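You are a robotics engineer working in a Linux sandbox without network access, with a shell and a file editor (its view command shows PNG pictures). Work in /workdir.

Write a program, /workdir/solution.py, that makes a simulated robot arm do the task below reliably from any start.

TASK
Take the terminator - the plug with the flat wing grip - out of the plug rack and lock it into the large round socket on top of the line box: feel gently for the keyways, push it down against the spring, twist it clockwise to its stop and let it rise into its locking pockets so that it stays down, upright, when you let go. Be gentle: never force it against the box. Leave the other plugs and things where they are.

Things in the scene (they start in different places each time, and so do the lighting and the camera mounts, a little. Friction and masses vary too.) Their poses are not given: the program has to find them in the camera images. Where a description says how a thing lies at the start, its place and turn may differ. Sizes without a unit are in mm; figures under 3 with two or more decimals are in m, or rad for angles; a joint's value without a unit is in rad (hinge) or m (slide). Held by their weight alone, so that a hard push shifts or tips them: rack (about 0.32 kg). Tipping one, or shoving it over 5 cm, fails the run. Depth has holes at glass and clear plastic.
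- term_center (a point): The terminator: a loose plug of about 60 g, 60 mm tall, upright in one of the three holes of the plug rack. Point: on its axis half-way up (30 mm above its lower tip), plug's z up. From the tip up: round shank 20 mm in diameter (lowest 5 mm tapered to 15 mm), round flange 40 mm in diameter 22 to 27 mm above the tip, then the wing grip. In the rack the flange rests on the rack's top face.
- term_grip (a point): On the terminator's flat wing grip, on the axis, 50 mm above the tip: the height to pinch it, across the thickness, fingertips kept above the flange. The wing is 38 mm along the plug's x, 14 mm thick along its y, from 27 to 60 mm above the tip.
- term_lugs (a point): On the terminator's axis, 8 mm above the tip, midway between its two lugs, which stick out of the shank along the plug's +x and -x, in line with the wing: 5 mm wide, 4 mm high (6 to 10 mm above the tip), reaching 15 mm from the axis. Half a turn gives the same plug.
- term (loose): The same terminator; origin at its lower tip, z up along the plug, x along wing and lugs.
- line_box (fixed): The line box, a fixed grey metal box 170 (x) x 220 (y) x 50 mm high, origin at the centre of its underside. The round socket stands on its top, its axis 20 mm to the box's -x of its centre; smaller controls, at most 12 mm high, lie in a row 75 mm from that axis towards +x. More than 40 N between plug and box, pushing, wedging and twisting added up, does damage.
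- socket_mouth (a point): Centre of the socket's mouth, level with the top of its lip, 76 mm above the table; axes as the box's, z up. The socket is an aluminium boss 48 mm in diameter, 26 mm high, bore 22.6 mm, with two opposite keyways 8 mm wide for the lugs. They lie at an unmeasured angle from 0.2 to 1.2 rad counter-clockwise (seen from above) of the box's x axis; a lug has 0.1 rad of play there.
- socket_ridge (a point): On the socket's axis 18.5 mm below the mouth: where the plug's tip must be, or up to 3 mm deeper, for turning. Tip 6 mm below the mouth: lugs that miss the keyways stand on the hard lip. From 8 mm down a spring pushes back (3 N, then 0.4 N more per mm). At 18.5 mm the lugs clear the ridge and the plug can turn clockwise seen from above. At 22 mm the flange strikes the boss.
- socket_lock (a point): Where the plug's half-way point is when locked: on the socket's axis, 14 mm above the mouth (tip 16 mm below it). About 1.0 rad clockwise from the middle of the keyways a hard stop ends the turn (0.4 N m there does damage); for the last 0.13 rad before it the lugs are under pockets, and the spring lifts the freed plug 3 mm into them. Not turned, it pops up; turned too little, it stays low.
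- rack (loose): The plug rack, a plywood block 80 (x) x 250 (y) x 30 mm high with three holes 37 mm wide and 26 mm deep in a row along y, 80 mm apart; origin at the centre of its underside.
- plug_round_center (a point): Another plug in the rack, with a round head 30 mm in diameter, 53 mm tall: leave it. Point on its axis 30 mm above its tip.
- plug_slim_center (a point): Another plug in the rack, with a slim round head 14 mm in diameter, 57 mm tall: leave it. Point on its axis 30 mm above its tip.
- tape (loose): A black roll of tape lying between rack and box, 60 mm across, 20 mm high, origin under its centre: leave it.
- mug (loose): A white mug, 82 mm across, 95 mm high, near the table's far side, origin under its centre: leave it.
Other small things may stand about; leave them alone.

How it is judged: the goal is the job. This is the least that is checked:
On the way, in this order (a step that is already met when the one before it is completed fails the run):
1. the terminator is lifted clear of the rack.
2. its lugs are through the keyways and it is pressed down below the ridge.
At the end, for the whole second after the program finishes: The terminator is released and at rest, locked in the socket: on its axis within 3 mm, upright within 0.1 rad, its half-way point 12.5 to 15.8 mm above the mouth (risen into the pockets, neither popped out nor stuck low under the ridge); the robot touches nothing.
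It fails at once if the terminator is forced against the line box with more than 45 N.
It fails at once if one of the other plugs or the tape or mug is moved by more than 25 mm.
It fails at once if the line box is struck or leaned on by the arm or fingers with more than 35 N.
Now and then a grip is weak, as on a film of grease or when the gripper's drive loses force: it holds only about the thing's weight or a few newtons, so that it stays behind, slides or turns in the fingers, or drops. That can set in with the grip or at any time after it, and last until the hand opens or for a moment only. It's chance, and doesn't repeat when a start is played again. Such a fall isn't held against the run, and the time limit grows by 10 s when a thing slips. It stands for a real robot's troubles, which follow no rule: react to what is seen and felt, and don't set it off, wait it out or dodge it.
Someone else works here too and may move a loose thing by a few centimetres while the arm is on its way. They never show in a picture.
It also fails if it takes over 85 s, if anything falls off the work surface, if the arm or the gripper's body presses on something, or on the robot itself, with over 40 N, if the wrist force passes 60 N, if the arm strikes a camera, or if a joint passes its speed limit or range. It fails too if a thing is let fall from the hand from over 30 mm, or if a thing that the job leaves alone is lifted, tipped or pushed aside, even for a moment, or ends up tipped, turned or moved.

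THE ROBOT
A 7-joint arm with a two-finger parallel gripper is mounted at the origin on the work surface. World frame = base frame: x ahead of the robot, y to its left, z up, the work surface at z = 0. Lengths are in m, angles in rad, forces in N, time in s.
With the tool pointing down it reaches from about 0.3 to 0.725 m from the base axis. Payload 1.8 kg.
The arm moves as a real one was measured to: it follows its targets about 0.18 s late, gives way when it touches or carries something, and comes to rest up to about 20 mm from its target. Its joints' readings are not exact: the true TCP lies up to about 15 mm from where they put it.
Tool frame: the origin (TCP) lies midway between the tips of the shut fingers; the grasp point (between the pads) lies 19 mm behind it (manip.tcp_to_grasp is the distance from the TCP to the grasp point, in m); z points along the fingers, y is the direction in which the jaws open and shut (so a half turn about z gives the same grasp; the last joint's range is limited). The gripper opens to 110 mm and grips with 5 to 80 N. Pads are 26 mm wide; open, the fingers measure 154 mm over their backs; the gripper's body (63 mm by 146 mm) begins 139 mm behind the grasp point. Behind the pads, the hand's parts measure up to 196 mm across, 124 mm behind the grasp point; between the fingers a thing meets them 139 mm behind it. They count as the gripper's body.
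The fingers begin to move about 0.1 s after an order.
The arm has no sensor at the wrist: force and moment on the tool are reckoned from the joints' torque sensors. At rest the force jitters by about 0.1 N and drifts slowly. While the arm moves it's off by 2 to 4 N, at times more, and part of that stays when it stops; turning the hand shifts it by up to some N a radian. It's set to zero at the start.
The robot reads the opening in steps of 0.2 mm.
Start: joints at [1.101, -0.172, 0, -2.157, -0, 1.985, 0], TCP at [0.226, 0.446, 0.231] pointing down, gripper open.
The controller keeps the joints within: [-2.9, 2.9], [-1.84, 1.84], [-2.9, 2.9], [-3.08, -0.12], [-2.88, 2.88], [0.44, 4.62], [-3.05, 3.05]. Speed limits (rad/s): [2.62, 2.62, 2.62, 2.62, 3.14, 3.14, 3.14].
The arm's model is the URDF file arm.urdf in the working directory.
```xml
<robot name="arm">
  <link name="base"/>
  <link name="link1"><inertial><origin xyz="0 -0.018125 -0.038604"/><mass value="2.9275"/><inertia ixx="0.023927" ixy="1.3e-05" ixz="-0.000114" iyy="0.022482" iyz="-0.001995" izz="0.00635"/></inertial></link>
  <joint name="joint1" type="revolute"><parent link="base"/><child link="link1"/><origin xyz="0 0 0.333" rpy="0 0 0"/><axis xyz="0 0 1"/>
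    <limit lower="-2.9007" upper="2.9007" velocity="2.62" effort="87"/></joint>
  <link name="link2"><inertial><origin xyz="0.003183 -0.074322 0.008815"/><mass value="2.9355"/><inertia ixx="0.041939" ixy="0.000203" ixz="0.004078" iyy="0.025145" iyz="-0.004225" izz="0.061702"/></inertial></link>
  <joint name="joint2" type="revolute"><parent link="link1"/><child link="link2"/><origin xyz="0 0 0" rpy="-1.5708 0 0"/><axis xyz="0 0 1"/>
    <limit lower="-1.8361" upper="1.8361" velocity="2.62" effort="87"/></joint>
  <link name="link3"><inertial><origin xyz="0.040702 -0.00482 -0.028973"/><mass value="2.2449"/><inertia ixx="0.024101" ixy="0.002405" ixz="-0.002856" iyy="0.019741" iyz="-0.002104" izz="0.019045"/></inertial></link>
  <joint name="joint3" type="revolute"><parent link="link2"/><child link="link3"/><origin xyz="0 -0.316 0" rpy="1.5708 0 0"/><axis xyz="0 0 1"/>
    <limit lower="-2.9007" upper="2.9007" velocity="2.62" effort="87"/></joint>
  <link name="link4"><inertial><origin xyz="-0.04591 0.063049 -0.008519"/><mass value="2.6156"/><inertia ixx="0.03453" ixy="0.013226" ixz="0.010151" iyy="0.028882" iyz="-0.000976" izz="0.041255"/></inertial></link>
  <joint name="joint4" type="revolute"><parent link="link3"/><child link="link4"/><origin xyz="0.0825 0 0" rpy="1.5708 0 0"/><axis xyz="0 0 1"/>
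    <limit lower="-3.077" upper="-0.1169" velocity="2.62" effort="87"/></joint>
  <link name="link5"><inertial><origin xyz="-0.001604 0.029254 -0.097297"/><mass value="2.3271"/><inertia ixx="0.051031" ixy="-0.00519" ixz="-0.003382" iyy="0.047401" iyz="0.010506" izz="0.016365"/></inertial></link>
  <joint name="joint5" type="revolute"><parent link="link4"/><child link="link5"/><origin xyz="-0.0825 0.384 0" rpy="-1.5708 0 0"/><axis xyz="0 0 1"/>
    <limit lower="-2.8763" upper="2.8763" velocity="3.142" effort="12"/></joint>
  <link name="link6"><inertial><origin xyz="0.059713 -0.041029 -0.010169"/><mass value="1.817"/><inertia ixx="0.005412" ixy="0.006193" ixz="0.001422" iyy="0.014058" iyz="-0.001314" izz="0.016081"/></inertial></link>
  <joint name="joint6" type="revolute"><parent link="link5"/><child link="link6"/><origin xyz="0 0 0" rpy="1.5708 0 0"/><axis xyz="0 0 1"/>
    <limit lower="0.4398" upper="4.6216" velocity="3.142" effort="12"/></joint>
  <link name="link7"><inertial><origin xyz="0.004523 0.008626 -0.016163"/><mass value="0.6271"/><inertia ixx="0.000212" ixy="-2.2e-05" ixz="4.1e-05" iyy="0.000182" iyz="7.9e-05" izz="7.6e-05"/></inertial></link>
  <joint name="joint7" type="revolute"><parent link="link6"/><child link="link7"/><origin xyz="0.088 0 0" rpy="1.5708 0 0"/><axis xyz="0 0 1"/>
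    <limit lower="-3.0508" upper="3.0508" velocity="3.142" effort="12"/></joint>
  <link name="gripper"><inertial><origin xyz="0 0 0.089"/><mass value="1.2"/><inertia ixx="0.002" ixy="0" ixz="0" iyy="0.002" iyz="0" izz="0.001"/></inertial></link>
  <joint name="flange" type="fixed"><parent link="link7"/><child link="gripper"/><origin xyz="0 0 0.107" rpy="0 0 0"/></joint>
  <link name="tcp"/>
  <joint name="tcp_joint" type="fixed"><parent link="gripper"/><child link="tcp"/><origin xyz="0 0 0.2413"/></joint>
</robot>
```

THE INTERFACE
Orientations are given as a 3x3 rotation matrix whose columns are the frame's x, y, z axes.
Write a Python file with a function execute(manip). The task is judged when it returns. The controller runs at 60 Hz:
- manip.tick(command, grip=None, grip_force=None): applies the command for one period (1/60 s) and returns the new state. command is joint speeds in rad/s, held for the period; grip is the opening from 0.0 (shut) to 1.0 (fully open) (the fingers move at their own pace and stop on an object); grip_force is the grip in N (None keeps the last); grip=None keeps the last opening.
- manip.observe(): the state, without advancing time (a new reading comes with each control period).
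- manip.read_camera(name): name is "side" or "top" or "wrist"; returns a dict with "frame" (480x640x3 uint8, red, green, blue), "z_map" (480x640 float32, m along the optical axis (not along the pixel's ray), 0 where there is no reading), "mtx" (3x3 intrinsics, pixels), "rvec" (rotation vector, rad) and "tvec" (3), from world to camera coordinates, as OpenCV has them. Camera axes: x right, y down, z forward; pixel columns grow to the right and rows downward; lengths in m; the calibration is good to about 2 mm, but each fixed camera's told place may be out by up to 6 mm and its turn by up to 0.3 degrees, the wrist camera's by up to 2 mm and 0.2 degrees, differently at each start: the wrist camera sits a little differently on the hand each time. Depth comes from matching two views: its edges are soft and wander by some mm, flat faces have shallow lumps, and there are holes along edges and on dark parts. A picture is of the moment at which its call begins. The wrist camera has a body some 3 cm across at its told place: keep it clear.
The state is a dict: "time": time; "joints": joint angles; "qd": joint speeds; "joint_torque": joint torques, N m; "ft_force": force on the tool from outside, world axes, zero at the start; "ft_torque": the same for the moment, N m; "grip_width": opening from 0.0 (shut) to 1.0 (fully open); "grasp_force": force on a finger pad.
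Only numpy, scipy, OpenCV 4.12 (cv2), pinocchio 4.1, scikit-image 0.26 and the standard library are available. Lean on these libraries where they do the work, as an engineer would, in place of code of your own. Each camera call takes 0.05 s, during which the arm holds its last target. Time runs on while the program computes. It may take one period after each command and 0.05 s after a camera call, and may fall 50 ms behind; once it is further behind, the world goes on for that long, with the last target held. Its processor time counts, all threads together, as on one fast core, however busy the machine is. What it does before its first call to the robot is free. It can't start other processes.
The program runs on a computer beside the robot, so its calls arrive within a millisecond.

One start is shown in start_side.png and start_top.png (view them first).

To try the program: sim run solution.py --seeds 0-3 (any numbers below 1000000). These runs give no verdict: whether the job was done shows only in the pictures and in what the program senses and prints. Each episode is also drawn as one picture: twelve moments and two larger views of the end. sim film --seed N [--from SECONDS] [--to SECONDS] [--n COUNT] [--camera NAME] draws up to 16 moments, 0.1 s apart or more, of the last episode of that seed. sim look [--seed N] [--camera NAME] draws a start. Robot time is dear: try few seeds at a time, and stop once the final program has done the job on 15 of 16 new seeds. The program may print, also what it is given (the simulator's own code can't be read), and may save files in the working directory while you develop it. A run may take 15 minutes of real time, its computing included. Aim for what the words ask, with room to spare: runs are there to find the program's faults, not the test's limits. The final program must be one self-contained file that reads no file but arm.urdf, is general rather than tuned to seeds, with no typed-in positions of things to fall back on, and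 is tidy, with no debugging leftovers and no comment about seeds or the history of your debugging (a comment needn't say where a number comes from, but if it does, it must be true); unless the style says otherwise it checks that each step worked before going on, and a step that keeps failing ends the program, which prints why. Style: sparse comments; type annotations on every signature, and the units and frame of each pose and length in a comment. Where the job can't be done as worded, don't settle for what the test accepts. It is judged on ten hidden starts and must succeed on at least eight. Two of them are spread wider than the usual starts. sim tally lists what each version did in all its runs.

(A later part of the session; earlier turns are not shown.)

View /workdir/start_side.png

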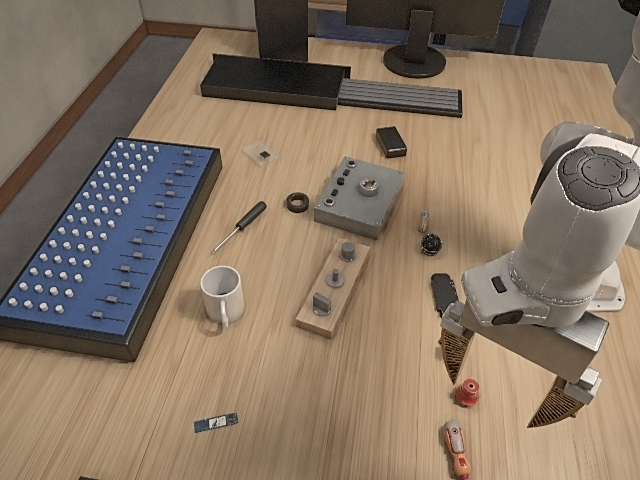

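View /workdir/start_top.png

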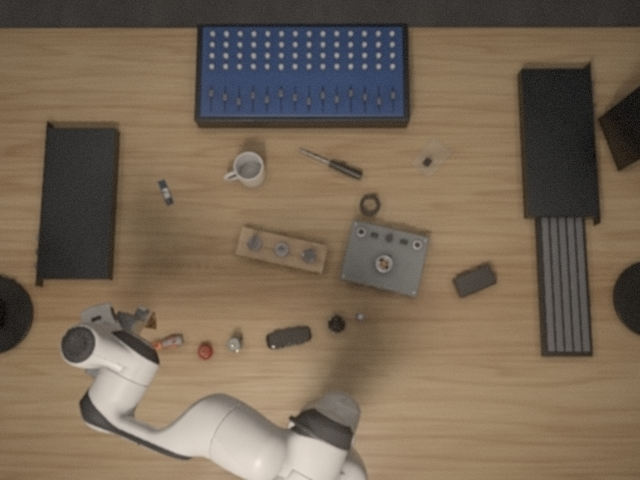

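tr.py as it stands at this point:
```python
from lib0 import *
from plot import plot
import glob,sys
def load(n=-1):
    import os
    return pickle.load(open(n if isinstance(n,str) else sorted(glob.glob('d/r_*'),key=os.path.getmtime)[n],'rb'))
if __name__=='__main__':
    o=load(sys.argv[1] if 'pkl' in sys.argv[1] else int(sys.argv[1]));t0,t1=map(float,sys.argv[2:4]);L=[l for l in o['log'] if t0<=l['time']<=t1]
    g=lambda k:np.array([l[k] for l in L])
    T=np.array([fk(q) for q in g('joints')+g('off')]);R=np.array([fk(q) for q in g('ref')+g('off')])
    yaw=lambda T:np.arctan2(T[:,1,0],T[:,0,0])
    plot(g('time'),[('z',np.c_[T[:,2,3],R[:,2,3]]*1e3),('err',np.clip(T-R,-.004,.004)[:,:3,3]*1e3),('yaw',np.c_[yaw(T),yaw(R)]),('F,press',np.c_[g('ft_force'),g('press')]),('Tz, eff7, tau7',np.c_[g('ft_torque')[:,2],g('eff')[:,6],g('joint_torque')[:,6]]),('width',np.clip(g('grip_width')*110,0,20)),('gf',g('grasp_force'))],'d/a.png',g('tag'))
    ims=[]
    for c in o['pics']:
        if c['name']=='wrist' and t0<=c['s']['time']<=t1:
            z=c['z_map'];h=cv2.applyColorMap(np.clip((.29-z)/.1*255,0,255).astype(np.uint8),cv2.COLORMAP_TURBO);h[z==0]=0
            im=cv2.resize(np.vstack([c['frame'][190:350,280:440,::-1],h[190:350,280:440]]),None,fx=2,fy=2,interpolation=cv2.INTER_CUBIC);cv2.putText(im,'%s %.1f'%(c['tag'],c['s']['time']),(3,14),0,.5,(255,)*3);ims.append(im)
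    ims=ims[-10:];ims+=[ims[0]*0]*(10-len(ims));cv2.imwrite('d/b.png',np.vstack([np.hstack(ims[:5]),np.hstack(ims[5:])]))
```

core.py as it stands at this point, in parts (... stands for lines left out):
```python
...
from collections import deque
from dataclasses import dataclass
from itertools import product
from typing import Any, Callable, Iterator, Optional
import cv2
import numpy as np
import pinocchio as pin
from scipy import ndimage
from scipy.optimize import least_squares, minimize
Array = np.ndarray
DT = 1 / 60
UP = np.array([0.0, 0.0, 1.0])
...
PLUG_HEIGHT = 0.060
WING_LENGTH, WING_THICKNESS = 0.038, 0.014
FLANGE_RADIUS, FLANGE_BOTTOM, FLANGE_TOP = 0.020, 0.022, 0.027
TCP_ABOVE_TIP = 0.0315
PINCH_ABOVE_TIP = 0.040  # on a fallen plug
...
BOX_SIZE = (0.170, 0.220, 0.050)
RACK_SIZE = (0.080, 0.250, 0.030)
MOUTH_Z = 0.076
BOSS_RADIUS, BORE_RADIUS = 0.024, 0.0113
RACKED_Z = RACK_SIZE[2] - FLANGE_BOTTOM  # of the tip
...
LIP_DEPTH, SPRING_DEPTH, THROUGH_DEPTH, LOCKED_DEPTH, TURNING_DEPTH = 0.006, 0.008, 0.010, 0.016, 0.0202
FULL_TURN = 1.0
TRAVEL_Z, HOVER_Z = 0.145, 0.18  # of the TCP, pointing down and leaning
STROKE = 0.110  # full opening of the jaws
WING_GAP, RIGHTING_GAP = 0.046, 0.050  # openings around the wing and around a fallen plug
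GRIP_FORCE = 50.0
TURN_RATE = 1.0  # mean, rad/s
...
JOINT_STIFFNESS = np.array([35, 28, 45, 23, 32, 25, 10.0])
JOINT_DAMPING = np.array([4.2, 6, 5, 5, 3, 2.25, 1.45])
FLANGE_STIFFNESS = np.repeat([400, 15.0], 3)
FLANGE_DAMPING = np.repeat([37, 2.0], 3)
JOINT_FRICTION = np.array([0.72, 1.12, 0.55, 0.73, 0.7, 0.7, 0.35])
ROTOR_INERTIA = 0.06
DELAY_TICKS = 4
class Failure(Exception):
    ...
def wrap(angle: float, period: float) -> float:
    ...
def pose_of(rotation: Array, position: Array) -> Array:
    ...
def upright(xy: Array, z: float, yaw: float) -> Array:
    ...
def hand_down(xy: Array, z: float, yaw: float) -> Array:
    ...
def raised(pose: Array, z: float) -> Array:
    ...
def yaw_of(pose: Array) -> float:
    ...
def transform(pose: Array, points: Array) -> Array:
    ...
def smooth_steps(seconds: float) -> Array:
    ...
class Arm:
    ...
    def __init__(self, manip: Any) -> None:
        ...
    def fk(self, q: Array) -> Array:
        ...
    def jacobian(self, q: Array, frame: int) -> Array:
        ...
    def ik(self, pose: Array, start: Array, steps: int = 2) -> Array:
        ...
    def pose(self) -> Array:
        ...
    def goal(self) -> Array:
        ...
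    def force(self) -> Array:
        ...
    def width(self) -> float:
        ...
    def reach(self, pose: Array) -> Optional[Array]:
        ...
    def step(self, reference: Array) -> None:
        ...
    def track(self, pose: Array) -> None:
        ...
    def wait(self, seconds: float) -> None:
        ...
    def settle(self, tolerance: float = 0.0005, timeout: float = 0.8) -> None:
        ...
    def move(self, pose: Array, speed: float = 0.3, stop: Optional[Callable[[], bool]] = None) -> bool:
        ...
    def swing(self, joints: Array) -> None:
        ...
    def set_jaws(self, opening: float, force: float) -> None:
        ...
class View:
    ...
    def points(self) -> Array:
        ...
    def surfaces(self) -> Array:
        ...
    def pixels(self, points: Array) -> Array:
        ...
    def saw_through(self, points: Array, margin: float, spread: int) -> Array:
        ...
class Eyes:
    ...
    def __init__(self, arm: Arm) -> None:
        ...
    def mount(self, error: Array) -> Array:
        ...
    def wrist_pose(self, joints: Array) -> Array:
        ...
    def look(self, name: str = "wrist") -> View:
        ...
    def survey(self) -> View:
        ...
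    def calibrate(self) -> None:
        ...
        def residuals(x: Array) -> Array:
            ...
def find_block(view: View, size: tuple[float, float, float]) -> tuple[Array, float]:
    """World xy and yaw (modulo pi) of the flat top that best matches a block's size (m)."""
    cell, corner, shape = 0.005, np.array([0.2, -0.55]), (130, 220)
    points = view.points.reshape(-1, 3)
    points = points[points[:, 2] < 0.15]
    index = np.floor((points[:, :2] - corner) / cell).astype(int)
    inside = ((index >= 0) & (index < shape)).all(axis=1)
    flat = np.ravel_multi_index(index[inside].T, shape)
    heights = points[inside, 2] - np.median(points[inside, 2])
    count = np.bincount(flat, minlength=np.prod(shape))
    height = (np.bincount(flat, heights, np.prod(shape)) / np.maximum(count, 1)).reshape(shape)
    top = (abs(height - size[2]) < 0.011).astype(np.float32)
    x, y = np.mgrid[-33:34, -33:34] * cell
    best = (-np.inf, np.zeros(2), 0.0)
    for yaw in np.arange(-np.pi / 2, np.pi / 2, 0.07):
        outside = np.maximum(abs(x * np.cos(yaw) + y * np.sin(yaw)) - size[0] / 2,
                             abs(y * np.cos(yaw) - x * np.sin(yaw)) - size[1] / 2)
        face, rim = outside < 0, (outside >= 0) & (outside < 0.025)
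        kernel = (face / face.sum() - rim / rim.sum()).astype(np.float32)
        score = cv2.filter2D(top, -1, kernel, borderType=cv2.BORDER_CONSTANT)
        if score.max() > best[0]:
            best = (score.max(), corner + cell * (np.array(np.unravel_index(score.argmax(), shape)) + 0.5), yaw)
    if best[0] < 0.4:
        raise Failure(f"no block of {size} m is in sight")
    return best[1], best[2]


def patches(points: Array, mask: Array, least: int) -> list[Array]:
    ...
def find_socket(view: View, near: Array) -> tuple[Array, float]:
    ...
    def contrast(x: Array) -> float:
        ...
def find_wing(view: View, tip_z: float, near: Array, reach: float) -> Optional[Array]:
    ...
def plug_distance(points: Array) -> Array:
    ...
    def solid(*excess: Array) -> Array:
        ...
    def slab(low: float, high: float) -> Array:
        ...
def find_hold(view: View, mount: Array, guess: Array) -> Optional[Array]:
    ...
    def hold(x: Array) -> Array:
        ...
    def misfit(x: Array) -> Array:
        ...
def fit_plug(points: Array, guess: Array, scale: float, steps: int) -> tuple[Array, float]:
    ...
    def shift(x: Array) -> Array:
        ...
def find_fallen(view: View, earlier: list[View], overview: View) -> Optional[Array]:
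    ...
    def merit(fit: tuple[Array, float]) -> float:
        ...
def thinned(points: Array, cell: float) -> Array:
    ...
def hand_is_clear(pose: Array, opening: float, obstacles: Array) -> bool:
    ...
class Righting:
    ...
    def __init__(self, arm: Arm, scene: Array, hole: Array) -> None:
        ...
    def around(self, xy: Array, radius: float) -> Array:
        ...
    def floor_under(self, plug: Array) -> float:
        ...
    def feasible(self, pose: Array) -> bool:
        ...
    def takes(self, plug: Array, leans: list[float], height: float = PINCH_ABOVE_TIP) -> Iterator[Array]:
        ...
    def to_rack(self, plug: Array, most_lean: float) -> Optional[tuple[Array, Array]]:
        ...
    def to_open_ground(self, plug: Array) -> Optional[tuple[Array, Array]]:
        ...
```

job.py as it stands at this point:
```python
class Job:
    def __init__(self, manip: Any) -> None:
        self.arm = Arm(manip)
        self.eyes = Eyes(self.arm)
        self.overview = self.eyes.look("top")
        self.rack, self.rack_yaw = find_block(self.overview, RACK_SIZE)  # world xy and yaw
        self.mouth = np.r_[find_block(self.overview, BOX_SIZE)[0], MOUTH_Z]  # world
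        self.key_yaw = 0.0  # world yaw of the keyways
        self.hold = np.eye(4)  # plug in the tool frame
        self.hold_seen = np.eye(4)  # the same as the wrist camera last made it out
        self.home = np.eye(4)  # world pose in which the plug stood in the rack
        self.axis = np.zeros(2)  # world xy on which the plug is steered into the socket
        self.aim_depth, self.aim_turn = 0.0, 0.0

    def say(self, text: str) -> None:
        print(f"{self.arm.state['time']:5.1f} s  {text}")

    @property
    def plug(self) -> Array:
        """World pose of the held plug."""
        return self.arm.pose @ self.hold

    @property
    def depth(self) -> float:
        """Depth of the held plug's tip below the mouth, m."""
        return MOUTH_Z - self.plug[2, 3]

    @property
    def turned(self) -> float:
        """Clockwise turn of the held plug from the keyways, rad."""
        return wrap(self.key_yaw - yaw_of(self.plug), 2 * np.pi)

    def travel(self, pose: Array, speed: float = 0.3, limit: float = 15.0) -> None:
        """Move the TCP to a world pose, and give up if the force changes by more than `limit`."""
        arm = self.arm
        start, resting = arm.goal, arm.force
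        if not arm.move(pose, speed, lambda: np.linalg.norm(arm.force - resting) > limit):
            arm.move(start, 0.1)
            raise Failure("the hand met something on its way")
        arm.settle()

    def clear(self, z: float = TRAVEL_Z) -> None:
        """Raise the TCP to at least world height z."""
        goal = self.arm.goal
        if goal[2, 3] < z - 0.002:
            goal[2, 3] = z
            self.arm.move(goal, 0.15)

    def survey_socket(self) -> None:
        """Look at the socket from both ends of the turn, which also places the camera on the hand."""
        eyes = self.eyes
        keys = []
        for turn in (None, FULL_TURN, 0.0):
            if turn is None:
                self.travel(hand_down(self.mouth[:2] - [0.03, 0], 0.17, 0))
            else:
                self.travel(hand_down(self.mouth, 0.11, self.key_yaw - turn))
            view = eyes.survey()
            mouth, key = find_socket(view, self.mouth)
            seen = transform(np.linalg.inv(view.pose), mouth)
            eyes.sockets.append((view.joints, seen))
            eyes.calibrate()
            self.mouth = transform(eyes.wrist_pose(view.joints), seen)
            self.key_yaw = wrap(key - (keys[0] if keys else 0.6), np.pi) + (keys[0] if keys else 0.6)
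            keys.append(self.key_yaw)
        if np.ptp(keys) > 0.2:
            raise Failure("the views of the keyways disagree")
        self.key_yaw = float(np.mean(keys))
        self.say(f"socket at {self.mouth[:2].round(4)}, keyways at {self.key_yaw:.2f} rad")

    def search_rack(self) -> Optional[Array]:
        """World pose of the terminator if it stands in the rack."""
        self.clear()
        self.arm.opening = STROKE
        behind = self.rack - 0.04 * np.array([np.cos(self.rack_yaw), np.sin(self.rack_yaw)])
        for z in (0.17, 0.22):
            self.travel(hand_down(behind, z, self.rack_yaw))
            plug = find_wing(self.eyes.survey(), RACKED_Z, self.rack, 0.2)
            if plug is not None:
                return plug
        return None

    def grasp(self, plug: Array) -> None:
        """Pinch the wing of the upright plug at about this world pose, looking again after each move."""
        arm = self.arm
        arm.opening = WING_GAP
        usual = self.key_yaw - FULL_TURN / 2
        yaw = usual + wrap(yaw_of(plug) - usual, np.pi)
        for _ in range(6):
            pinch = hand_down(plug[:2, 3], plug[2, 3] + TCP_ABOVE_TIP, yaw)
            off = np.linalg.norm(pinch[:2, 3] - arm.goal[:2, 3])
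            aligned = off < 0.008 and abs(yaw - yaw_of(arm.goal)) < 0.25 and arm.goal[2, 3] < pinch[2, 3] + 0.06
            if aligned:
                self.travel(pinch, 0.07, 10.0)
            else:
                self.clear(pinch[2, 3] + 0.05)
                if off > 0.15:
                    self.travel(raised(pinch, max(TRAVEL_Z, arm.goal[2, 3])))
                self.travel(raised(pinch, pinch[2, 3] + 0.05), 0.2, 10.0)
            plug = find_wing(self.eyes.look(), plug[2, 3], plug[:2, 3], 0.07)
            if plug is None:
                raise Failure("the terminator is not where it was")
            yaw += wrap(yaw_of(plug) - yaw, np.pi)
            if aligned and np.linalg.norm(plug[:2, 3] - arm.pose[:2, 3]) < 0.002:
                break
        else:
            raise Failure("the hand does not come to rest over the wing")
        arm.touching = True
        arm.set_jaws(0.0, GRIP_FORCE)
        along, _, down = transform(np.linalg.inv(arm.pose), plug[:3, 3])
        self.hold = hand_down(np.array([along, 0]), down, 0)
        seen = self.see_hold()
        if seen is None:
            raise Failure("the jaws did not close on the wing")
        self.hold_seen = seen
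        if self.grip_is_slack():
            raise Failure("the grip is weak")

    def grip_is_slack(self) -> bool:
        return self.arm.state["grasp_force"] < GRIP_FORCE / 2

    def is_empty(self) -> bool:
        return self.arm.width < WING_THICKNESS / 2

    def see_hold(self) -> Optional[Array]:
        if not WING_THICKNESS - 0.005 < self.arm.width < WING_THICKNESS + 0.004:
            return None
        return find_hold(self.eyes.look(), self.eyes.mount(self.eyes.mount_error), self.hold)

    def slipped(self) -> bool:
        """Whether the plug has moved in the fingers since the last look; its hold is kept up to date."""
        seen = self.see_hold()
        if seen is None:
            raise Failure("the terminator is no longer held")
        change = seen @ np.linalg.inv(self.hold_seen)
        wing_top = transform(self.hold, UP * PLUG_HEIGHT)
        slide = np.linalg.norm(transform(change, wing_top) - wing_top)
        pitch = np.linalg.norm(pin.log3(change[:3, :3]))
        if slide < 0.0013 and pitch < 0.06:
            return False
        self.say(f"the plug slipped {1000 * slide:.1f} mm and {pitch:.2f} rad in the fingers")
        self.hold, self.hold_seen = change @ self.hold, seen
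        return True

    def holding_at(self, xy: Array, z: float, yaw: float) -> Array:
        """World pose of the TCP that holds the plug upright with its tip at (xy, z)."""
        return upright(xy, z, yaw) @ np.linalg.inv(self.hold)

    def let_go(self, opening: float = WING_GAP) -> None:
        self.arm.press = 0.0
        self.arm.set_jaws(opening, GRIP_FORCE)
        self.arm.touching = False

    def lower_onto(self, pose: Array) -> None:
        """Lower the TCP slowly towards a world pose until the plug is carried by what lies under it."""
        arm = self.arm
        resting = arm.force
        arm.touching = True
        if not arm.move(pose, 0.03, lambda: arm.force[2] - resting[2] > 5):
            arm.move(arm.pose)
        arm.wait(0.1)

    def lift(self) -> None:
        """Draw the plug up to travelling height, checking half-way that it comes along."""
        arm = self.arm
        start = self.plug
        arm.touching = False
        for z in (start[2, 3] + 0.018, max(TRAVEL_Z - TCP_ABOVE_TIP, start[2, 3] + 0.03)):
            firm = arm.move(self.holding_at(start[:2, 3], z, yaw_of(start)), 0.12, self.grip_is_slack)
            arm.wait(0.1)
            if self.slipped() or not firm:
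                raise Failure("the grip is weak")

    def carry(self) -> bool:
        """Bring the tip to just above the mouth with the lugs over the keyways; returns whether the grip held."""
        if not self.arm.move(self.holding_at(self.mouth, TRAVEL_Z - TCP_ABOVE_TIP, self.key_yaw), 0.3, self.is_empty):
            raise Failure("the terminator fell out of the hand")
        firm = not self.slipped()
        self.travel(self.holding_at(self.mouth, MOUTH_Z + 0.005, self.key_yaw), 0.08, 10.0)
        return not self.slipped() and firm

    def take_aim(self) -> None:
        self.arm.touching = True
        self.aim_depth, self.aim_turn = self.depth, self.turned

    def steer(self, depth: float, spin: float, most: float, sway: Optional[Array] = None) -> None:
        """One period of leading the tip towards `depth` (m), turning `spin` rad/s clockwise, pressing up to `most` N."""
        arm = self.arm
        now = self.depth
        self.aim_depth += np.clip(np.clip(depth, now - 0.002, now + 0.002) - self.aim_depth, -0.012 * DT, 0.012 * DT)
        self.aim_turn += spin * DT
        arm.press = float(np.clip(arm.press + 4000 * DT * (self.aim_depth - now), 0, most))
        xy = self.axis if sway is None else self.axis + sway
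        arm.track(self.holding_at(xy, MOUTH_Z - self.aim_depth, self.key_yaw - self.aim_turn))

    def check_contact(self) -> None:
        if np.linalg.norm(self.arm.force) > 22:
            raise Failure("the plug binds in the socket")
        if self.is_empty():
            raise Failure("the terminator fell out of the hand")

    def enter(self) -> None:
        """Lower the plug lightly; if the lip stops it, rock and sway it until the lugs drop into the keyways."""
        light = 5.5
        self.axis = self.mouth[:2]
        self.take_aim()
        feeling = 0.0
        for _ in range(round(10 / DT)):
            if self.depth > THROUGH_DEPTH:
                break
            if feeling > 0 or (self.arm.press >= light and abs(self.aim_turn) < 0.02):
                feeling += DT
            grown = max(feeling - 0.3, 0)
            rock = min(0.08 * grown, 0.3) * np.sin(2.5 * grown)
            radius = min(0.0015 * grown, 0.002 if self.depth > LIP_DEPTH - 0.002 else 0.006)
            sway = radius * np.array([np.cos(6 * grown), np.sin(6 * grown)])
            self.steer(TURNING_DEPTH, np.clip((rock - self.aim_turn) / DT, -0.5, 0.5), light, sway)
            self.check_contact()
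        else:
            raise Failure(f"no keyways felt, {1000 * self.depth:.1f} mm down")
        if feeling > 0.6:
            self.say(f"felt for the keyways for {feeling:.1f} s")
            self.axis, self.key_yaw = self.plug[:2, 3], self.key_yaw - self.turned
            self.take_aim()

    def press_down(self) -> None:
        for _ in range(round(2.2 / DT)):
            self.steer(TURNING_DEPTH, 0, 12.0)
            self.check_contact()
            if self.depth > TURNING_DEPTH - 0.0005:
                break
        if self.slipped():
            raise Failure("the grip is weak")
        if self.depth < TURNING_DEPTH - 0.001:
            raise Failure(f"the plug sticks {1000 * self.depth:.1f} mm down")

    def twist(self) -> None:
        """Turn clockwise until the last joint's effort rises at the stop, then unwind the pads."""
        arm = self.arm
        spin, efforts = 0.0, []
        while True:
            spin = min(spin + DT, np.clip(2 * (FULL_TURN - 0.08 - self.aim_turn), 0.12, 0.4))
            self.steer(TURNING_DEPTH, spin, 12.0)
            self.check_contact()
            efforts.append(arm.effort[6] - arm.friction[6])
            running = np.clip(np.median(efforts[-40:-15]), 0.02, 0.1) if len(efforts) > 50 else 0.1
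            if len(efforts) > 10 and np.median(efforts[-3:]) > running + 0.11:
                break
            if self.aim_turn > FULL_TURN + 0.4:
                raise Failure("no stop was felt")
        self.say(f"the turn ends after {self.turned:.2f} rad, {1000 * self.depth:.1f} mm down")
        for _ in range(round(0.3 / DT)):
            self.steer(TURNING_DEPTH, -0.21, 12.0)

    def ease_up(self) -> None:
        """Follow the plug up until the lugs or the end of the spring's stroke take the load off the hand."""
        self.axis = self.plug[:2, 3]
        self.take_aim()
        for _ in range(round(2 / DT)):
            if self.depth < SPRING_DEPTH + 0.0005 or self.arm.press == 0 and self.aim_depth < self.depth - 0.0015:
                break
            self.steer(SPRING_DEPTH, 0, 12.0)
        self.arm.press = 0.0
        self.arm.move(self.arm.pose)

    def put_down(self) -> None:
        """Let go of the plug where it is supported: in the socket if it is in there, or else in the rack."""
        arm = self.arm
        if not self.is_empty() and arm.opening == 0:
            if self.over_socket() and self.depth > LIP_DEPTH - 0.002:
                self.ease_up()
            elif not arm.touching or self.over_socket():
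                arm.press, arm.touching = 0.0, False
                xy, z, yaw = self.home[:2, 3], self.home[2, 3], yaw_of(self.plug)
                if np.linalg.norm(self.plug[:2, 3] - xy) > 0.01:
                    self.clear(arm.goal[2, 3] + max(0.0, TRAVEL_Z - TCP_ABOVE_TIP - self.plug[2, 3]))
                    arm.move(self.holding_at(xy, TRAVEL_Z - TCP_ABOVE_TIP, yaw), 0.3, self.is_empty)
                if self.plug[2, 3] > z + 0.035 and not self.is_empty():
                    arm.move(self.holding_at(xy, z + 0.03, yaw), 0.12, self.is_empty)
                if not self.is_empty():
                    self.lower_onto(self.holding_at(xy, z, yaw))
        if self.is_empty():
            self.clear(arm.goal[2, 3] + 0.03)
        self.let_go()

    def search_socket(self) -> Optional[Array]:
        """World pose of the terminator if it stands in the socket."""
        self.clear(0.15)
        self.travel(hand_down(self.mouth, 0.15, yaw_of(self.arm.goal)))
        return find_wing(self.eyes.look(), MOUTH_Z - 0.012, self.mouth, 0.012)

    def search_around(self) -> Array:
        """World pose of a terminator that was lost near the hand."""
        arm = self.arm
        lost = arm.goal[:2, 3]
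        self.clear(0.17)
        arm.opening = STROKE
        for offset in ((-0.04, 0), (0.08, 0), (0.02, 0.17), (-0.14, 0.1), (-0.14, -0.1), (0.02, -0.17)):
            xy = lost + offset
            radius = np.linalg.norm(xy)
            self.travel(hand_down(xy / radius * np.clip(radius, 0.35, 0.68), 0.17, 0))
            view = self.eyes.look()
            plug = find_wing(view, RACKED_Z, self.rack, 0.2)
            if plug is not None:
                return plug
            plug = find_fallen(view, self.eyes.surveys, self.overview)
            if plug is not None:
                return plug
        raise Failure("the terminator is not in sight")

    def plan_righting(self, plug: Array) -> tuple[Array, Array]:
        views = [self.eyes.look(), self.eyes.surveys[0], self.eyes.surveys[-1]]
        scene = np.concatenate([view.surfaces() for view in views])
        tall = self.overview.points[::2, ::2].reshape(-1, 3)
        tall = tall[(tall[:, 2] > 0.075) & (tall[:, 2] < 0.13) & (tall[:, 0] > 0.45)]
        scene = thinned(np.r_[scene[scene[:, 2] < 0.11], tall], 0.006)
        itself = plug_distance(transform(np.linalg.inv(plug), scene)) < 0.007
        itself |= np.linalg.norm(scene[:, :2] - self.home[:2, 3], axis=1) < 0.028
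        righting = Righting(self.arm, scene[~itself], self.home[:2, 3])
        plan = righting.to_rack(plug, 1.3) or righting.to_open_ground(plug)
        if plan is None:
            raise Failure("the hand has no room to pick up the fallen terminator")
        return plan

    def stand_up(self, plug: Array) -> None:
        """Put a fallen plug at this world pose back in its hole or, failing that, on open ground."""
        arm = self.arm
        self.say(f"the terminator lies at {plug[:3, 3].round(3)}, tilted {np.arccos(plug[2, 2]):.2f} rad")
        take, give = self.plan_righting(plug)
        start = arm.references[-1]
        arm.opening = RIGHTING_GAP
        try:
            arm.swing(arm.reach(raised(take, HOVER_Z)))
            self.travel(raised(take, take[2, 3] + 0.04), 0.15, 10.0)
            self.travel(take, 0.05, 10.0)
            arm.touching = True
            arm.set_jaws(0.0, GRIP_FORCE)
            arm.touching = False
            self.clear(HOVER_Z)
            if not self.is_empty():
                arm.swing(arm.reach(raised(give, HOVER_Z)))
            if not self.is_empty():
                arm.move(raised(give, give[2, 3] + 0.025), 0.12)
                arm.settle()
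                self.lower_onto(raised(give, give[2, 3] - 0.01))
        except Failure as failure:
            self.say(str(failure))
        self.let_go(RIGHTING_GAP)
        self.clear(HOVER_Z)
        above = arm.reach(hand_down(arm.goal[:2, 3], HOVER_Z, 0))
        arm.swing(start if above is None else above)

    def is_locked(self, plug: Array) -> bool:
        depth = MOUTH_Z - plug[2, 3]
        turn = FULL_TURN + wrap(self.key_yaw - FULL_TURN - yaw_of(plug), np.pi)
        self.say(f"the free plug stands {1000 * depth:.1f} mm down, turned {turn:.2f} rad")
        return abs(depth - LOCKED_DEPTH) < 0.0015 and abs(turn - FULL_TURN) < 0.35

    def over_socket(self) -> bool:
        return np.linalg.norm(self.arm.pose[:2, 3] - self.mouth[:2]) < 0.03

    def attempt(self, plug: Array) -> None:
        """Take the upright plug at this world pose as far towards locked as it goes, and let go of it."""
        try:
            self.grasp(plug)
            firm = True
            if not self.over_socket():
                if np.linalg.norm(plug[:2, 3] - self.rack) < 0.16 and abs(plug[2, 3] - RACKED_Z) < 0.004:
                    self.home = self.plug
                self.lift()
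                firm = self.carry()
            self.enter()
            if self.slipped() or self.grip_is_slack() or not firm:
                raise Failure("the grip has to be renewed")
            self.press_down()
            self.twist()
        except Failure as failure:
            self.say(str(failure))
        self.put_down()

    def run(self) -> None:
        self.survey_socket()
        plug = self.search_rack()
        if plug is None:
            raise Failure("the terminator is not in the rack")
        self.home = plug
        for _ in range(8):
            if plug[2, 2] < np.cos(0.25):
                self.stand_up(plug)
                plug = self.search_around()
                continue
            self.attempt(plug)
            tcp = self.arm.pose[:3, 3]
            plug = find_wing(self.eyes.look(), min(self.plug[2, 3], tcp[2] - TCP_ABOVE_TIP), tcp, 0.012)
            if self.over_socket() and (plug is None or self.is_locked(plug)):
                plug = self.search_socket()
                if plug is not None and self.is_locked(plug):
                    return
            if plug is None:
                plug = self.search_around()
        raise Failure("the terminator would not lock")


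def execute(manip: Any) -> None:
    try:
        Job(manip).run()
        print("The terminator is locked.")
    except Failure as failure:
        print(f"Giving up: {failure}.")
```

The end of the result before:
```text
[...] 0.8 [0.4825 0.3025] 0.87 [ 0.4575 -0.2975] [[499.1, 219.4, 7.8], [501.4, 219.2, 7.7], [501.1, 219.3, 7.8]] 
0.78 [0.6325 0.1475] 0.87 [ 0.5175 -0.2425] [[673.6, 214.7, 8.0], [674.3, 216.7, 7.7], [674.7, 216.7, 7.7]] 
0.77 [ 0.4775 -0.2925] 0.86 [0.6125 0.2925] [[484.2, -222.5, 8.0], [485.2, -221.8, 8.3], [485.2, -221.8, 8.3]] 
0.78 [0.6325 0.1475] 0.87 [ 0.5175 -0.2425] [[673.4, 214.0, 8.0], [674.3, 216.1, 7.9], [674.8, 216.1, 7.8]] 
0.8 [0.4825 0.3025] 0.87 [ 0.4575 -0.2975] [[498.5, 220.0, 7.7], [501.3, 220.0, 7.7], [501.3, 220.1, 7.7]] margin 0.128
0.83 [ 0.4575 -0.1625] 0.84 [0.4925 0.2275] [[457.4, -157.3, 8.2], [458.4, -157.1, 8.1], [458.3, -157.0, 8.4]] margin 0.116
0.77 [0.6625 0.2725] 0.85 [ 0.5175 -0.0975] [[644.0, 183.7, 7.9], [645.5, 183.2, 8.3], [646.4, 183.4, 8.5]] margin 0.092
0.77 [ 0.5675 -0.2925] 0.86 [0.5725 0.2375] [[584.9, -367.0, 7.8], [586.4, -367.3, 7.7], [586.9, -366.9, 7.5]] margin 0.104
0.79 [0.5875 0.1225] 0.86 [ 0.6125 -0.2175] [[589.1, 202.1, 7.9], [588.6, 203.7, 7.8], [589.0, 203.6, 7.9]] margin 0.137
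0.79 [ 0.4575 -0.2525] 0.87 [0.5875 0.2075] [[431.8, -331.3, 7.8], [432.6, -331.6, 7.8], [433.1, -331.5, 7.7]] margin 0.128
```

```bash
cd /workdir; sed -i 's/np.array(\[0.2, -0.55\]), (130, 220)/np.array([0.2, -0.6]), (130, 240)/' core.py; for h in drop behind slide; do cat core.py job.py hook_$h.py harness.py > dev_$h.py; done; sim run dev_drop.py --seeds 30-33; sim run dev_behind.py --seeds 34-34; sim run dev_slide.py --seeds 35-35
```

```text
seed 30: stopped at 61.36 s: the program stopped with an error, or used up its computing time (61.36 s, 0.39 s of it while the program computed)
  peaks (forces smoothed over 0.04 s; joint_speed as a share of its limit): {'wrist_N': 7.66, 'joint_speed': 0.49}
  printed:
    Traceback (most recent call last):
      File "/workdir/dev_drop.py", line 1064, in execute
        finally: _pk.dump(dict(log=r.log, pics=r.pics), open(name,'wb'))
                 ~~~~~~~~^^^^^^^^^^^^^^^^^^^^^^^^^^^^^^^^^^^^^^^^^^^^^^^
    OSError: [Errno 27] File too large
    d/r_25584482688.pkl
      6.6 s  socket at [ 0.5122 -0.1938], keyways at 0.08 rad
    INJECT drop 42
     16.0 s  the terminator fell out of the hand
     18.5 s  the terminator lies at [0.56  0.066 0.028], tilted 1.94 rad
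     40.9 s  the grip is weak
     43.2 s  the grip is weak
     57.8 s  the turn ends after 1.07 rad, 20.3 mm down
     60.1 s  the free plug stands 15.4 mm down, turned 1.03 rad
     61.3 s  the free plug stands 15.4 mm down, turned 1.02 rad
    The terminator is locked.
seed 31: ran (75.73 s, 0.86 s of it while the program computed)
  peaks (forces smoothed over 0.04 s; joint_speed as a share of its limit): {'wrist_N': 7.76, 'joint_speed': 0.5}
  printed:
    d/r_25584401222.pkl
      4.9 s  socket at [0.4335 0.2898], keyways at 0.65 rad
    INJECT drop 68
     15.0 s  the terminator fell out of the hand
     17.4 s  the terminator lies at [0.448 0.107 0.027], tilted 1.92 rad
     35.9 s  the terminator lies at [0.447 0.124 0.028], tilted 1.94 rad
     70.6 s  the turn ends after 1.06 rad, 20.2 mm down
     72.9 s  the free plug stands 15.4 mm down, turned 1.01 rad
     74.2 s  the free plug stands 15.6 mm down, turned 1.00 rad
    The terminator is locked.
seed 32: ran (75.37 s, 0.9 s of it while the program computed)
  peaks (forces smoothed over 0.04 s; joint_speed as a share of its limit): {'wrist_N': 8.71, 'joint_speed': 0.51}
  printed:
    d/r_25584399775.pkl
      4.9 s  socket at [0.3942 0.3084], keyways at 0.28 rad
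    INJECT drop 51
     14.4 s  the terminator fell out of the hand
     16.6 s  the terminator lies at [0.457 0.132 0.027], tilted 1.94 rad
     35.4 s  the terminator lies at [0.444 0.155 0.027], tilted 1.92 rad
     70.3 s  the turn ends after 1.06 rad, 20.4 mm down
     72.5 s  the free plug stands 15.6 mm down, turned 1.03 rad
     73.8 s  the free plug stands 15.7 mm down, turned 1.03 rad
    The terminator is locked.
seed 33: ran (55.83 s, 0.52 s of it while the program computed)
  peaks (forces smoothed over 0.04 s; joint_speed as a share of its limit): {'wrist_N': 7.05, 'joint_speed': 0.5}
  printed:
    d/r_25584426784.pkl
      6.0 s  socket at [0.5548 0.089 ], keyways at 1.15 rad
    INJECT drop 34
     14.8 s  the terminator fell out of the hand
     17.2 s  the terminator lies at [ 0.362 -0.167  0.027], tilted 1.93 rad
     50.8 s  the turn ends after 1.07 rad, 20.1 mm down
     53.1 s  the free plug stands 15.4 mm down, turned 1.04 rad
     54.3 s  the free plug stands 15.3 mm down, turned 1.04 rad
    The terminator is locked.
seed 30 drawn, picture: /workdir/pics/film_24_30.png
seed 31 drawn, picture: /workdir/pics/film_24_31.png
seed 32 drawn, picture: /workdir/pics/film_24_32.png
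seed 33 drawn, picture: /workdir/pics/film_24_33.png
4 run
seed 34: ran (32.94 s, 0.16 s of it while the program computed)
  peaks (forces smoothed over 0.04 s; joint_speed as a share of its limit): {'wrist_N': 7.18, 'joint_speed': 0.5}
  printed:
    d/r_25710102867.pkl
      6.6 s  socket at [ 0.4831 -0.2335], keyways at 1.06 rad
    INJECT behind
     13.5 s  the plug slipped 1.8 mm and 0.01 rad in the fingers
     13.5 s  the grip is weak
     28.1 s  the turn ends after 1.08 rad, 20.1 mm down
     30.4 s  the free plug stands 16.0 mm down, turned 1.02 rad
     31.6 s  the free plug stands 15.9 mm down, turned 1.07 rad
    The terminator is locked.
seed 34 drawn, picture: /workdir/pics/film_25_34.png
1 run
seed 35: ran (30.51 s, 0.21 s of it while the program computed)
  peaks (forces smoothed over 0.04 s; joint_speed as a share of its limit): {'wrist_N': 7.59, 'joint_speed': 0.44}
  printed:
    d/r_25763870435.pkl
      5.3 s  socket at [0.5124 0.1059], keyways at 0.72 rad
    INJECT slide
     14.7 s  the plug slipped 1.7 mm and 0.01 rad in the fingers
     17.2 s  the grip has to be renewed
     18.3 s  the free plug stands 8.3 mm down, turned 0.00 rad
     25.6 s  the turn ends after 1.05 rad, 20.2 mm down
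     27.8 s  the free plug stands 15.7 mm down, turned 1.00 rad
     29.1 s  the free plug stands 15.8 mm down, turned 1.04 rad
    The terminator is locked.
seed 35 drawn, picture: /workdir/pics/film_26_35.png
1 run
```

```bash
cd /workdir; rm d/r_25584482688.pkl; sed -i 's/give\[2, 3\] + 0.025/give[2, 3] + 0.018/; s/self.holding_at(xy, z + 0.03, yaw)/self.holding_at(xy, z + 0.027, yaw)/' job.py; cat core.py job.py > solution.py; python3 - <<'E'
from tr import *
from itertools import groupby
from scipy.ndimage import uniform_filter1d
R={}
for f in glob.glob('d/r_*'):
    for t,g in groupby(load(f)['log'],lambda l:l['tag']):
        F=uniform_filter1d(np.array([l['ft_force'] for l in g]),6,axis=0);R.setdefault(t,[]).append(np.linalg.norm(F-F[0],axis=1).max())
for t in R:print(t,np.sort(R[t])[-3:].round(1))
E
awk 'length>120{print FILENAME":"FNR": "length}' solution.py; sed -n '/^class Job/,$p' solution.py
```

```text
survey_socket [6.2 6.6 8.8]
clear [8.2 9.3 9.5]
search_rack [4.2 5.  5.4]
grasp [4.6 4.7 5.2]
lift [5.1 5.1 5.2]
carry [6.4 6.6 7.8]
let_go [4.  4.3 4.6]
search_around [4.6 4.7 5. ]
stand_up [6.6 7.8 8.6]
lower_onto [2.6 7.6 9.6]
enter [ 6.5  9.8 11.7]
press_down [4.3 4.7 8.9]
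twist [5.2 7.  7.5]
ease_up [12.1 13.4 13.5]
search_socket [2.4 2.5 2.5]
put_down [2.9]
ease_off [7.2 7.2 7.7]
sock [4.5]
pick [4.3]
tick [9.7]
release [7.8]
solution.py:194: 122
solution.py:460: 123
solution.py:474: 129
solution.py:545: 127
solution.py:576: 127
solution.py:596: 128
solution.py:614: 132
solution.py:808: 121
class Job:
    def __init__(self, manip: Any) -> None:
        self.arm = Arm(manip)
        self.eyes = Eyes(self.arm)
        self.overview = self.eyes.look("top")
        self.rack, self.rack_yaw = find_block(self.overview, RACK_SIZE)  # world xy and yaw
        self.mouth = np.r_[find_block(self.overview, BOX_SIZE)[0], MOUTH_Z]  # world
        self.key_yaw = 0.0  # world yaw of the keyways
        self.hold = np.eye(4)  # plug in the tool frame
        self.hold_seen = np.eye(4)  # the same as the wrist camera last made it out
        self.home = np.eye(4)  # world pose in which the plug stood in the rack
        self.axis = np.zeros(2)  # world xy on which the plug is steered into the socket
        self.aim_depth, self.aim_turn = 0.0, 0.0

    def say(self, text: str) -> None:
        print(f"{self.arm.state['time']:5.1f} s  {text}")

    @property
    def plug(self) -> Array:
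        """World pose of the held plug."""
        return self.arm.pose @ self.hold

    @property
    def depth(self) -> float:
        """Depth of the held plug's tip below the mouth, m."""
        return MOUTH_Z - self.plug[2, 3]

    @property
    def turned(self) -> float:
        """Clockwise turn of the held plug from the keyways, rad."""
        return wrap(self.key_yaw - yaw_of(self.plug), 2 * np.pi)

    def travel(self, pose: Array, speed: float = 0.3, limit: float = 15.0) -> None:
        """Move the TCP to a world pose, and give up if the force changes by more than `limit`."""
        arm = self.arm
        start, resting = arm.goal, arm.force
        if not arm.move(pose, speed, lambda: np.linalg.norm(arm.force - resting) > limit):
            arm.move(start, 0.1)
            raise Failure("the hand met something on its way")
        arm.settle()

    def clear(self, z: float = TRAVEL_Z) -> None:
        """Raise the TCP to at least world height z."""
        goal = self.arm.goal
        if goal[2, 3] < z - 0.002:
            goal[2, 3] = z
            self.arm.move(goal, 0.15)

    def survey_socket(self) -> None:
        """Look at the socket from both ends of the turn, which also places the camera on the hand."""
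        eyes = self.eyes
        keys = []
        for turn in (None, FULL_TURN, 0.0):
            if turn is None:
                self.travel(hand_down(self.mouth[:2] - [0.03, 0], 0.17, 0))
            else:
                self.travel(hand_down(self.mouth, 0.11, self.key_yaw - turn))
            view = eyes.survey()
            mouth, key = find_socket(view, self.mouth)
            seen = transform(np.linalg.inv(view.pose), mouth)
            eyes.sockets.append((view.joints, seen))
            eyes.calibrate()
            self.mouth = transform(eyes.wrist_pose(view.joints), seen)
            self.key_yaw = wrap(key - (keys[0] if keys else 0.6), np.pi) + (keys[0] if keys else 0.6)
            keys.append(self.key_yaw)
        if np.ptp(keys) > 0.2:
            raise Failure("the views of the keyways disagree")
        self.key_yaw = float(np.mean(keys))
        self.say(f"socket at {self.mouth[:2].round(4)}, keyways at {self.key_yaw:.2f} rad")

    def search_rack(self) -> Optional[Array]:
        """World pose of the terminator if it stands in the rack."""
        self.clear()
        self.arm.opening = STROKE
        behind = self.rack - 0.04 * np.array([np.cos(self.rack_yaw), np.sin(self.rack_yaw)])
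        for z in (0.17, 0.22):
            self.travel(hand_down(behind, z, self.rack_yaw))
            plug = find_wing(self.eyes.survey(), RACKED_Z, self.rack, 0.2)
            if plug is not None:
                return plug
        return None

    def grasp(self, plug: Array) -> None:
        """Pinch the wing of the upright plug at about this world pose, looking again after each move."""
        arm = self.arm
        arm.opening = WING_GAP
        usual = self.key_yaw - FULL_TURN / 2
        yaw = usual + wrap(yaw_of(plug) - usual, np.pi)
        for _ in range(6):
            pinch = hand_down(plug[:2, 3], plug[2, 3] + TCP_ABOVE_TIP, yaw)
            off = np.linalg.norm(pinch[:2, 3] - arm.goal[:2, 3])
            aligned = off < 0.008 and abs(yaw - yaw_of(arm.goal)) < 0.25 and arm.goal[2, 3] < pinch[2, 3] + 0.06
            if aligned:
                self.travel(pinch, 0.07, 10.0)
            else:
                self.clear(pinch[2, 3] + 0.05)
                if off > 0.15:
                    self.travel(raised(pinch, max(TRAVEL_Z, arm.goal[2, 3])))
                self.travel(raised(pinch, pinch[2, 3] + 0.05), 0.2, 10.0)
            plug = find_wing(self.eyes.look(), plug[2, 3], plug[:2, 3], 0.07)
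            if plug is None:
                raise Failure("the terminator is not where it was")
            yaw += wrap(yaw_of(plug) - yaw, np.pi)
            if aligned and np.linalg.norm(plug[:2, 3] - arm.pose[:2, 3]) < 0.002:
                break
        else:
            raise Failure("the hand does not come to rest over the wing")
        arm.touching = True
        arm.set_jaws(0.0, GRIP_FORCE)
        along, _, down = transform(np.linalg.inv(arm.pose), plug[:3, 3])
        self.hold = hand_down(np.array([along, 0]), down, 0)
        seen = self.see_hold()
        if seen is None:
            raise Failure("the jaws did not close on the wing")
        self.hold_seen = seen
        if self.grip_is_slack():
            raise Failure("the grip is weak")

    def grip_is_slack(self) -> bool:
        return self.arm.state["grasp_force"] < GRIP_FORCE / 2

    def is_empty(self) -> bool:
        return self.arm.width < WING_THICKNESS / 2

    def see_hold(self) -> Optional[Array]:
        if not WING_THICKNESS - 0.005 < self.arm.width < WING_THICKNESS + 0.004:
            return None
        return find_hold(self.eyes.look(), self.eyes.mount(self.eyes.mount_error), self.hold)

    def slipped(self) -> bool:
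        """Whether the plug has moved in the fingers since the last look; its hold is kept up to date."""
        seen = self.see_hold()
        if seen is None:
            raise Failure("the terminator is no longer held")
        change = seen @ np.linalg.inv(self.hold_seen)
        wing_top = transform(self.hold, UP * PLUG_HEIGHT)
        slide = np.linalg.norm(transform(change, wing_top) - wing_top)
        pitch = np.linalg.norm(pin.log3(change[:3, :3]))
        if slide < 0.0013 and pitch < 0.06:
            return False
        self.say(f"the plug slipped {1000 * slide:.1f} mm and {pitch:.2f} rad in the fingers")
        self.hold, self.hold_seen = change @ self.hold, seen
        return True

    def holding_at(self, xy: Array, z: float, yaw: float) -> Array:
        """World pose of the TCP that holds the plug upright with its tip at (xy, z)."""
        return upright(xy, z, yaw) @ np.linalg.inv(self.hold)

    def let_go(self, opening: float = WING_GAP) -> None:
        self.arm.press = 0.0
        self.arm.set_jaws(opening, GRIP_FORCE)
        self.arm.touching = False

    def lower_onto(self, pose: Array) -> None:
        """Lower the TCP slowly towards a world pose until the plug is carried by what lies under it."""
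        arm = self.arm
        resting = arm.force
        arm.touching = True
        if not arm.move(pose, 0.03, lambda: arm.force[2] - resting[2] > 5):
            arm.move(arm.pose)
        arm.wait(0.1)

    def lift(self) -> None:
        """Draw the plug up to travelling height, checking half-way that it comes along."""
        arm = self.arm
        start = self.plug
        arm.touching = False
        for z in (start[2, 3] + 0.018, max(TRAVEL_Z - TCP_ABOVE_TIP, start[2, 3] + 0.03)):
            firm = arm.move(self.holding_at(start[:2, 3], z, yaw_of(start)), 0.12, self.grip_is_slack)
            arm.wait(0.1)
            if self.slipped() or not firm:
                raise Failure("the grip is weak")

    def carry(self) -> bool:
        """Bring the tip to just above the mouth with the lugs over the keyways; returns whether the grip held."""
        if not self.arm.move(self.holding_at(self.mouth, TRAVEL_Z - TCP_ABOVE_TIP, self.key_yaw), 0.3, self.is_empty):
            raise Failure("the terminator fell out of the hand")
        firm = not self.slipped()
        self.travel(self.holding_at(self.mouth, MOUTH_Z + 0.005, self.key_yaw), 0.08, 10.0)
        return not self.slipped() and firm

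    def take_aim(self) -> None:
        self.arm.touching = True
        self.aim_depth, self.aim_turn = self.depth, self.turned

    def steer(self, depth: float, spin: float, most: float, sway: Optional[Array] = None) -> None:
        """One period of leading the tip towards `depth` (m), turning `spin` rad/s clockwise, pressing up to `most` N."""
        arm = self.arm
        now = self.depth
        self.aim_depth += np.clip(np.clip(depth, now - 0.002, now + 0.002) - self.aim_depth, -0.012 * DT, 0.012 * DT)
        self.aim_turn += spin * DT
        arm.press = float(np.clip(arm.press + 4000 * DT * (self.aim_depth - now), 0, most))
        xy = self.axis if sway is None else self.axis + sway
        arm.track(self.holding_at(xy, MOUTH_Z - self.aim_depth, self.key_yaw - self.aim_turn))

    def check_contact(self) -> None:
        if np.linalg.norm(self.arm.force) > 22:
            raise Failure("the plug binds in the socket")
        if self.is_empty():
            raise Failure("the terminator fell out of the hand")

    def enter(self) -> None:
        """Lower the plug lightly; if the lip stops it, rock and sway it until the lugs drop into the keyways."""
        light = 5.5
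        self.axis = self.mouth[:2]
        self.take_aim()
        feeling = 0.0
        for _ in range(round(10 / DT)):
            if self.depth > THROUGH_DEPTH:
                break
            if feeling > 0 or (self.arm.press >= light and abs(self.aim_turn) < 0.02):
                feeling += DT
            grown = max(feeling - 0.3, 0)
            rock = min(0.08 * grown, 0.3) * np.sin(2.5 * grown)
            radius = min(0.0015 * grown, 0.002 if self.depth > LIP_DEPTH - 0.002 else 0.006)
            sway = radius * np.array([np.cos(6 * grown), np.sin(6 * grown)])
            self.steer(TURNING_DEPTH, np.clip((rock - self.aim_turn) / DT, -0.5, 0.5), light, sway)
            self.check_contact()
        else:
            raise Failure(f"no keyways felt, {1000 * self.depth:.1f} mm down")
        if feeling > 0.6:
            self.say(f"felt for the keyways for {feeling:.1f} s")
            self.axis, self.key_yaw = self.plug[:2, 3], self.key_yaw - self.turned
            self.take_aim()

    def press_down(self) -> None:
        for _ in range(round(2.2 / DT)):
            self.steer(TURNING_DEPTH, 0, 12.0)
            self.check_contact()
            if self.depth > TURNING_DEPTH - 0.0005:
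                break
        if self.slipped():
            raise Failure("the grip is weak")
        if self.depth < TURNING_DEPTH - 0.001:
            raise Failure(f"the plug sticks {1000 * self.depth:.1f} mm down")

    def twist(self) -> None:
        """Turn clockwise until the last joint's effort rises at the stop, then unwind the pads."""
        arm = self.arm
        spin, efforts = 0.0, []
        while True:
            spin = min(spin + DT, np.clip(2 * (FULL_TURN - 0.08 - self.aim_turn), 0.12, 0.4))
            self.steer(TURNING_DEPTH, spin, 12.0)
            self.check_contact()
            efforts.append(arm.effort[6] - arm.friction[6])
            running = np.clip(np.median(efforts[-40:-15]), 0.02, 0.1) if len(efforts) > 50 else 0.1
            if len(efforts) > 10 and np.median(efforts[-3:]) > running + 0.11:
                break
            if self.aim_turn > FULL_TURN + 0.4:
                raise Failure("no stop was felt")
        self.say(f"the turn ends after {self.turned:.2f} rad, {1000 * self.depth:.1f} mm down")
        for _ in range(round(0.3 / DT)):
            self.steer(TURNING_DEPTH, -0.21, 12.0)

    def ease_up(self) -> None:
        """Follow the plug up until the lugs or the end of the spring's stroke take the load off the hand."""
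        self.axis = self.plug[:2, 3]
        self.take_aim()
        for _ in range(round(2 / DT)):
            if self.depth < SPRING_DEPTH + 0.0005 or self.arm.press == 0 and self.aim_depth < self.depth - 0.0015:
                break
            self.steer(SPRING_DEPTH, 0, 12.0)
        self.arm.press = 0.0
        self.arm.move(self.arm.pose)

    def put_down(self) -> None:
        """Let go of the plug where it is supported: in the socket if it is in there, or else in the rack."""
        arm = self.arm
        if not self.is_empty() and arm.opening == 0:
            if self.over_socket() and self.depth > LIP_DEPTH - 0.002:
                self.ease_up()
            elif not arm.touching or self.over_socket():
                arm.press, arm.touching = 0.0, False
                xy, z, yaw = self.home[:2, 3], self.home[2, 3], yaw_of(self.plug)
                if np.linalg.norm(self.plug[:2, 3] - xy) > 0.01:
                    self.clear(arm.goal[2, 3] + max(0.0, TRAVEL_Z - TCP_ABOVE_TIP - self.plug[2, 3]))
                    arm.move(self.holding_at(xy, TRAVEL_Z - TCP_ABOVE_TIP, yaw), 0.3, self.is_empty)
                if self.plug[2, 3] > z + 0.035 and not self.is_empty():
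                    arm.move(self.holding_at(xy, z + 0.027, yaw), 0.12, self.is_empty)
                if not self.is_empty():
                    self.lower_onto(self.holding_at(xy, z, yaw))
        if self.is_empty():
            self.clear(arm.goal[2, 3] + 0.03)
        self.let_go()

    def search_socket(self) -> Optional[Array]:
        """World pose of the terminator if it stands in the socket."""
        self.clear(0.15)
        self.travel(hand_down(self.mouth, 0.15, yaw_of(self.arm.goal)))
        return find_wing(self.eyes.look(), MOUTH_Z - 0.012, self.mouth, 0.012)

    def search_around(self) -> Array:
        """World pose of a terminator that was lost near the hand."""
        arm = self.arm
        lost = arm.goal[:2, 3]
        self.clear(0.17)
        arm.opening = STROKE
        for offset in ((-0.04, 0), (0.08, 0), (0.02, 0.17), (-0.14, 0.1), (-0.14, -0.1), (0.02, -0.17)):
            xy = lost + offset
            radius = np.linalg.norm(xy)
            self.travel(hand_down(xy / radius * np.clip(radius, 0.35, 0.68), 0.17, 0))
            view = self.eyes.look()
            plug = find_wing(view, RACKED_Z, self.rack, 0.2)
            if plug is not None:
                return plug
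            plug = find_fallen(view, self.eyes.surveys, self.overview)
            if plug is not None:
                return plug
        raise Failure("the terminator is not in sight")

    def plan_righting(self, plug: Array) -> tuple[Array, Array]:
        views = [self.eyes.look(), self.eyes.surveys[0], self.eyes.surveys[-1]]
        scene = np.concatenate([view.surfaces() for view in views])
        tall = self.overview.points[::2, ::2].reshape(-1, 3)
        tall = tall[(tall[:, 2] > 0.075) & (tall[:, 2] < 0.13) & (tall[:, 0] > 0.45)]
        scene = thinned(np.r_[scene[scene[:, 2] < 0.11], tall], 0.006)
        itself = plug_distance(transform(np.linalg.inv(plug), scene)) < 0.007
        itself |= np.linalg.norm(scene[:, :2] - self.home[:2, 3], axis=1) < 0.028
        righting = Righting(self.arm, scene[~itself], self.home[:2, 3])
        plan = righting.to_rack(plug, 1.3) or righting.to_open_ground(plug)
        if plan is None:
            raise Failure("the hand has no room to pick up the fallen terminator")
        return plan

    def stand_up(self, plug: Array) -> None:
        """Put a fallen plug at this world pose back in its hole or, failing that, on open ground."""
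        arm = self.arm
        self.say(f"the terminator lies at {plug[:3, 3].round(3)}, tilted {np.arccos(plug[2, 2]):.2f} rad")
        take, give = self.plan_righting(plug)
        start = arm.references[-1]
        arm.opening = RIGHTING_GAP
        try:
            arm.swing(arm.reach(raised(take, HOVER_Z)))
            self.travel(raised(take, take[2, 3] + 0.04), 0.15, 10.0)
            self.travel(take, 0.05, 10.0)
            arm.touching = True
            arm.set_jaws(0.0, GRIP_FORCE)
            arm.touching = False
            self.clear(HOVER_Z)
            if not self.is_empty():
                arm.swing(arm.reach(raised(give, HOVER_Z)))
            if not self.is_empty():
                arm.move(raised(give, give[2, 3] + 0.018), 0.12)
                arm.settle()
                self.lower_onto(raised(give, give[2, 3] - 0.01))
        except Failure as failure:
            self.say(str(failure))
        self.let_go(RIGHTING_GAP)
        self.clear(HOVER_Z)
        above = arm.reach(hand_down(arm.goal[:2, 3], HOVER_Z, 0))
        arm.swing(start if above is None else above)

    def is_locked(self, plug: Array) -> bool:
        depth = MOUTH_Z - plug[2, 3]
        turn = FULL_TURN + wrap(self.key_yaw - FULL_TURN - yaw_of(plug), np.pi)
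        self.say(f"the free plug stands {1000 * depth:.1f} mm down, turned {turn:.2f} rad")
        return abs(depth - LOCKED_DEPTH) < 0.0015 and abs(turn - FULL_TURN) < 0.35

    def over_socket(self) -> bool:
        return np.linalg.norm(self.arm.pose[:2, 3] - self.mouth[:2]) < 0.03

    def attempt(self, plug: Array) -> None:
        """Take the upright plug at this world pose as far towards locked as it goes, and let go of it."""
        try:
            self.grasp(plug)
            firm = True
            if not self.over_socket():
                if np.linalg.norm(plug[:2, 3] - self.rack) < 0.16 and abs(plug[2, 3] - RACKED_Z) < 0.004:
                    self.home = self.plug
                self.lift()
                firm = self.carry()
            self.enter()
            if self.slipped() or self.grip_is_slack() or not firm:
                raise Failure("the grip has to be renewed")
            self.press_down()
            self.twist()
        except Failure as failure:
            self.say(str(failure))
        self.put_down()

    def run(self) -> None:
        self.survey_socket()
        plug = self.search_rack()
        if plug is None:
            raise Failure("the terminator is not in the rack")
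        self.home = plug
        for _ in range(8):
            if plug[2, 2] < np.cos(0.25):
                self.stand_up(plug)
                plug = self.search_around()
                continue
            self.attempt(plug)
            tcp = self.arm.pose[:3, 3]
            plug = find_wing(self.eyes.look(), min(self.plug[2, 3], tcp[2] - TCP_ABOVE_TIP), tcp, 0.012)
            if self.over_socket() and (plug is None or self.is_locked(plug)):
                plug = self.search_socket()
                if plug is not None and self.is_locked(plug):
                    return
            if plug is None:
                plug = self.search_around()
        raise Failure("the terminator would not lock")


def execute(manip: Any) -> None:
    try:
        Job(manip).run()
        print("The terminator is locked.")
    except Failure as failure:
        print(f"Giving up: {failure}.")
```

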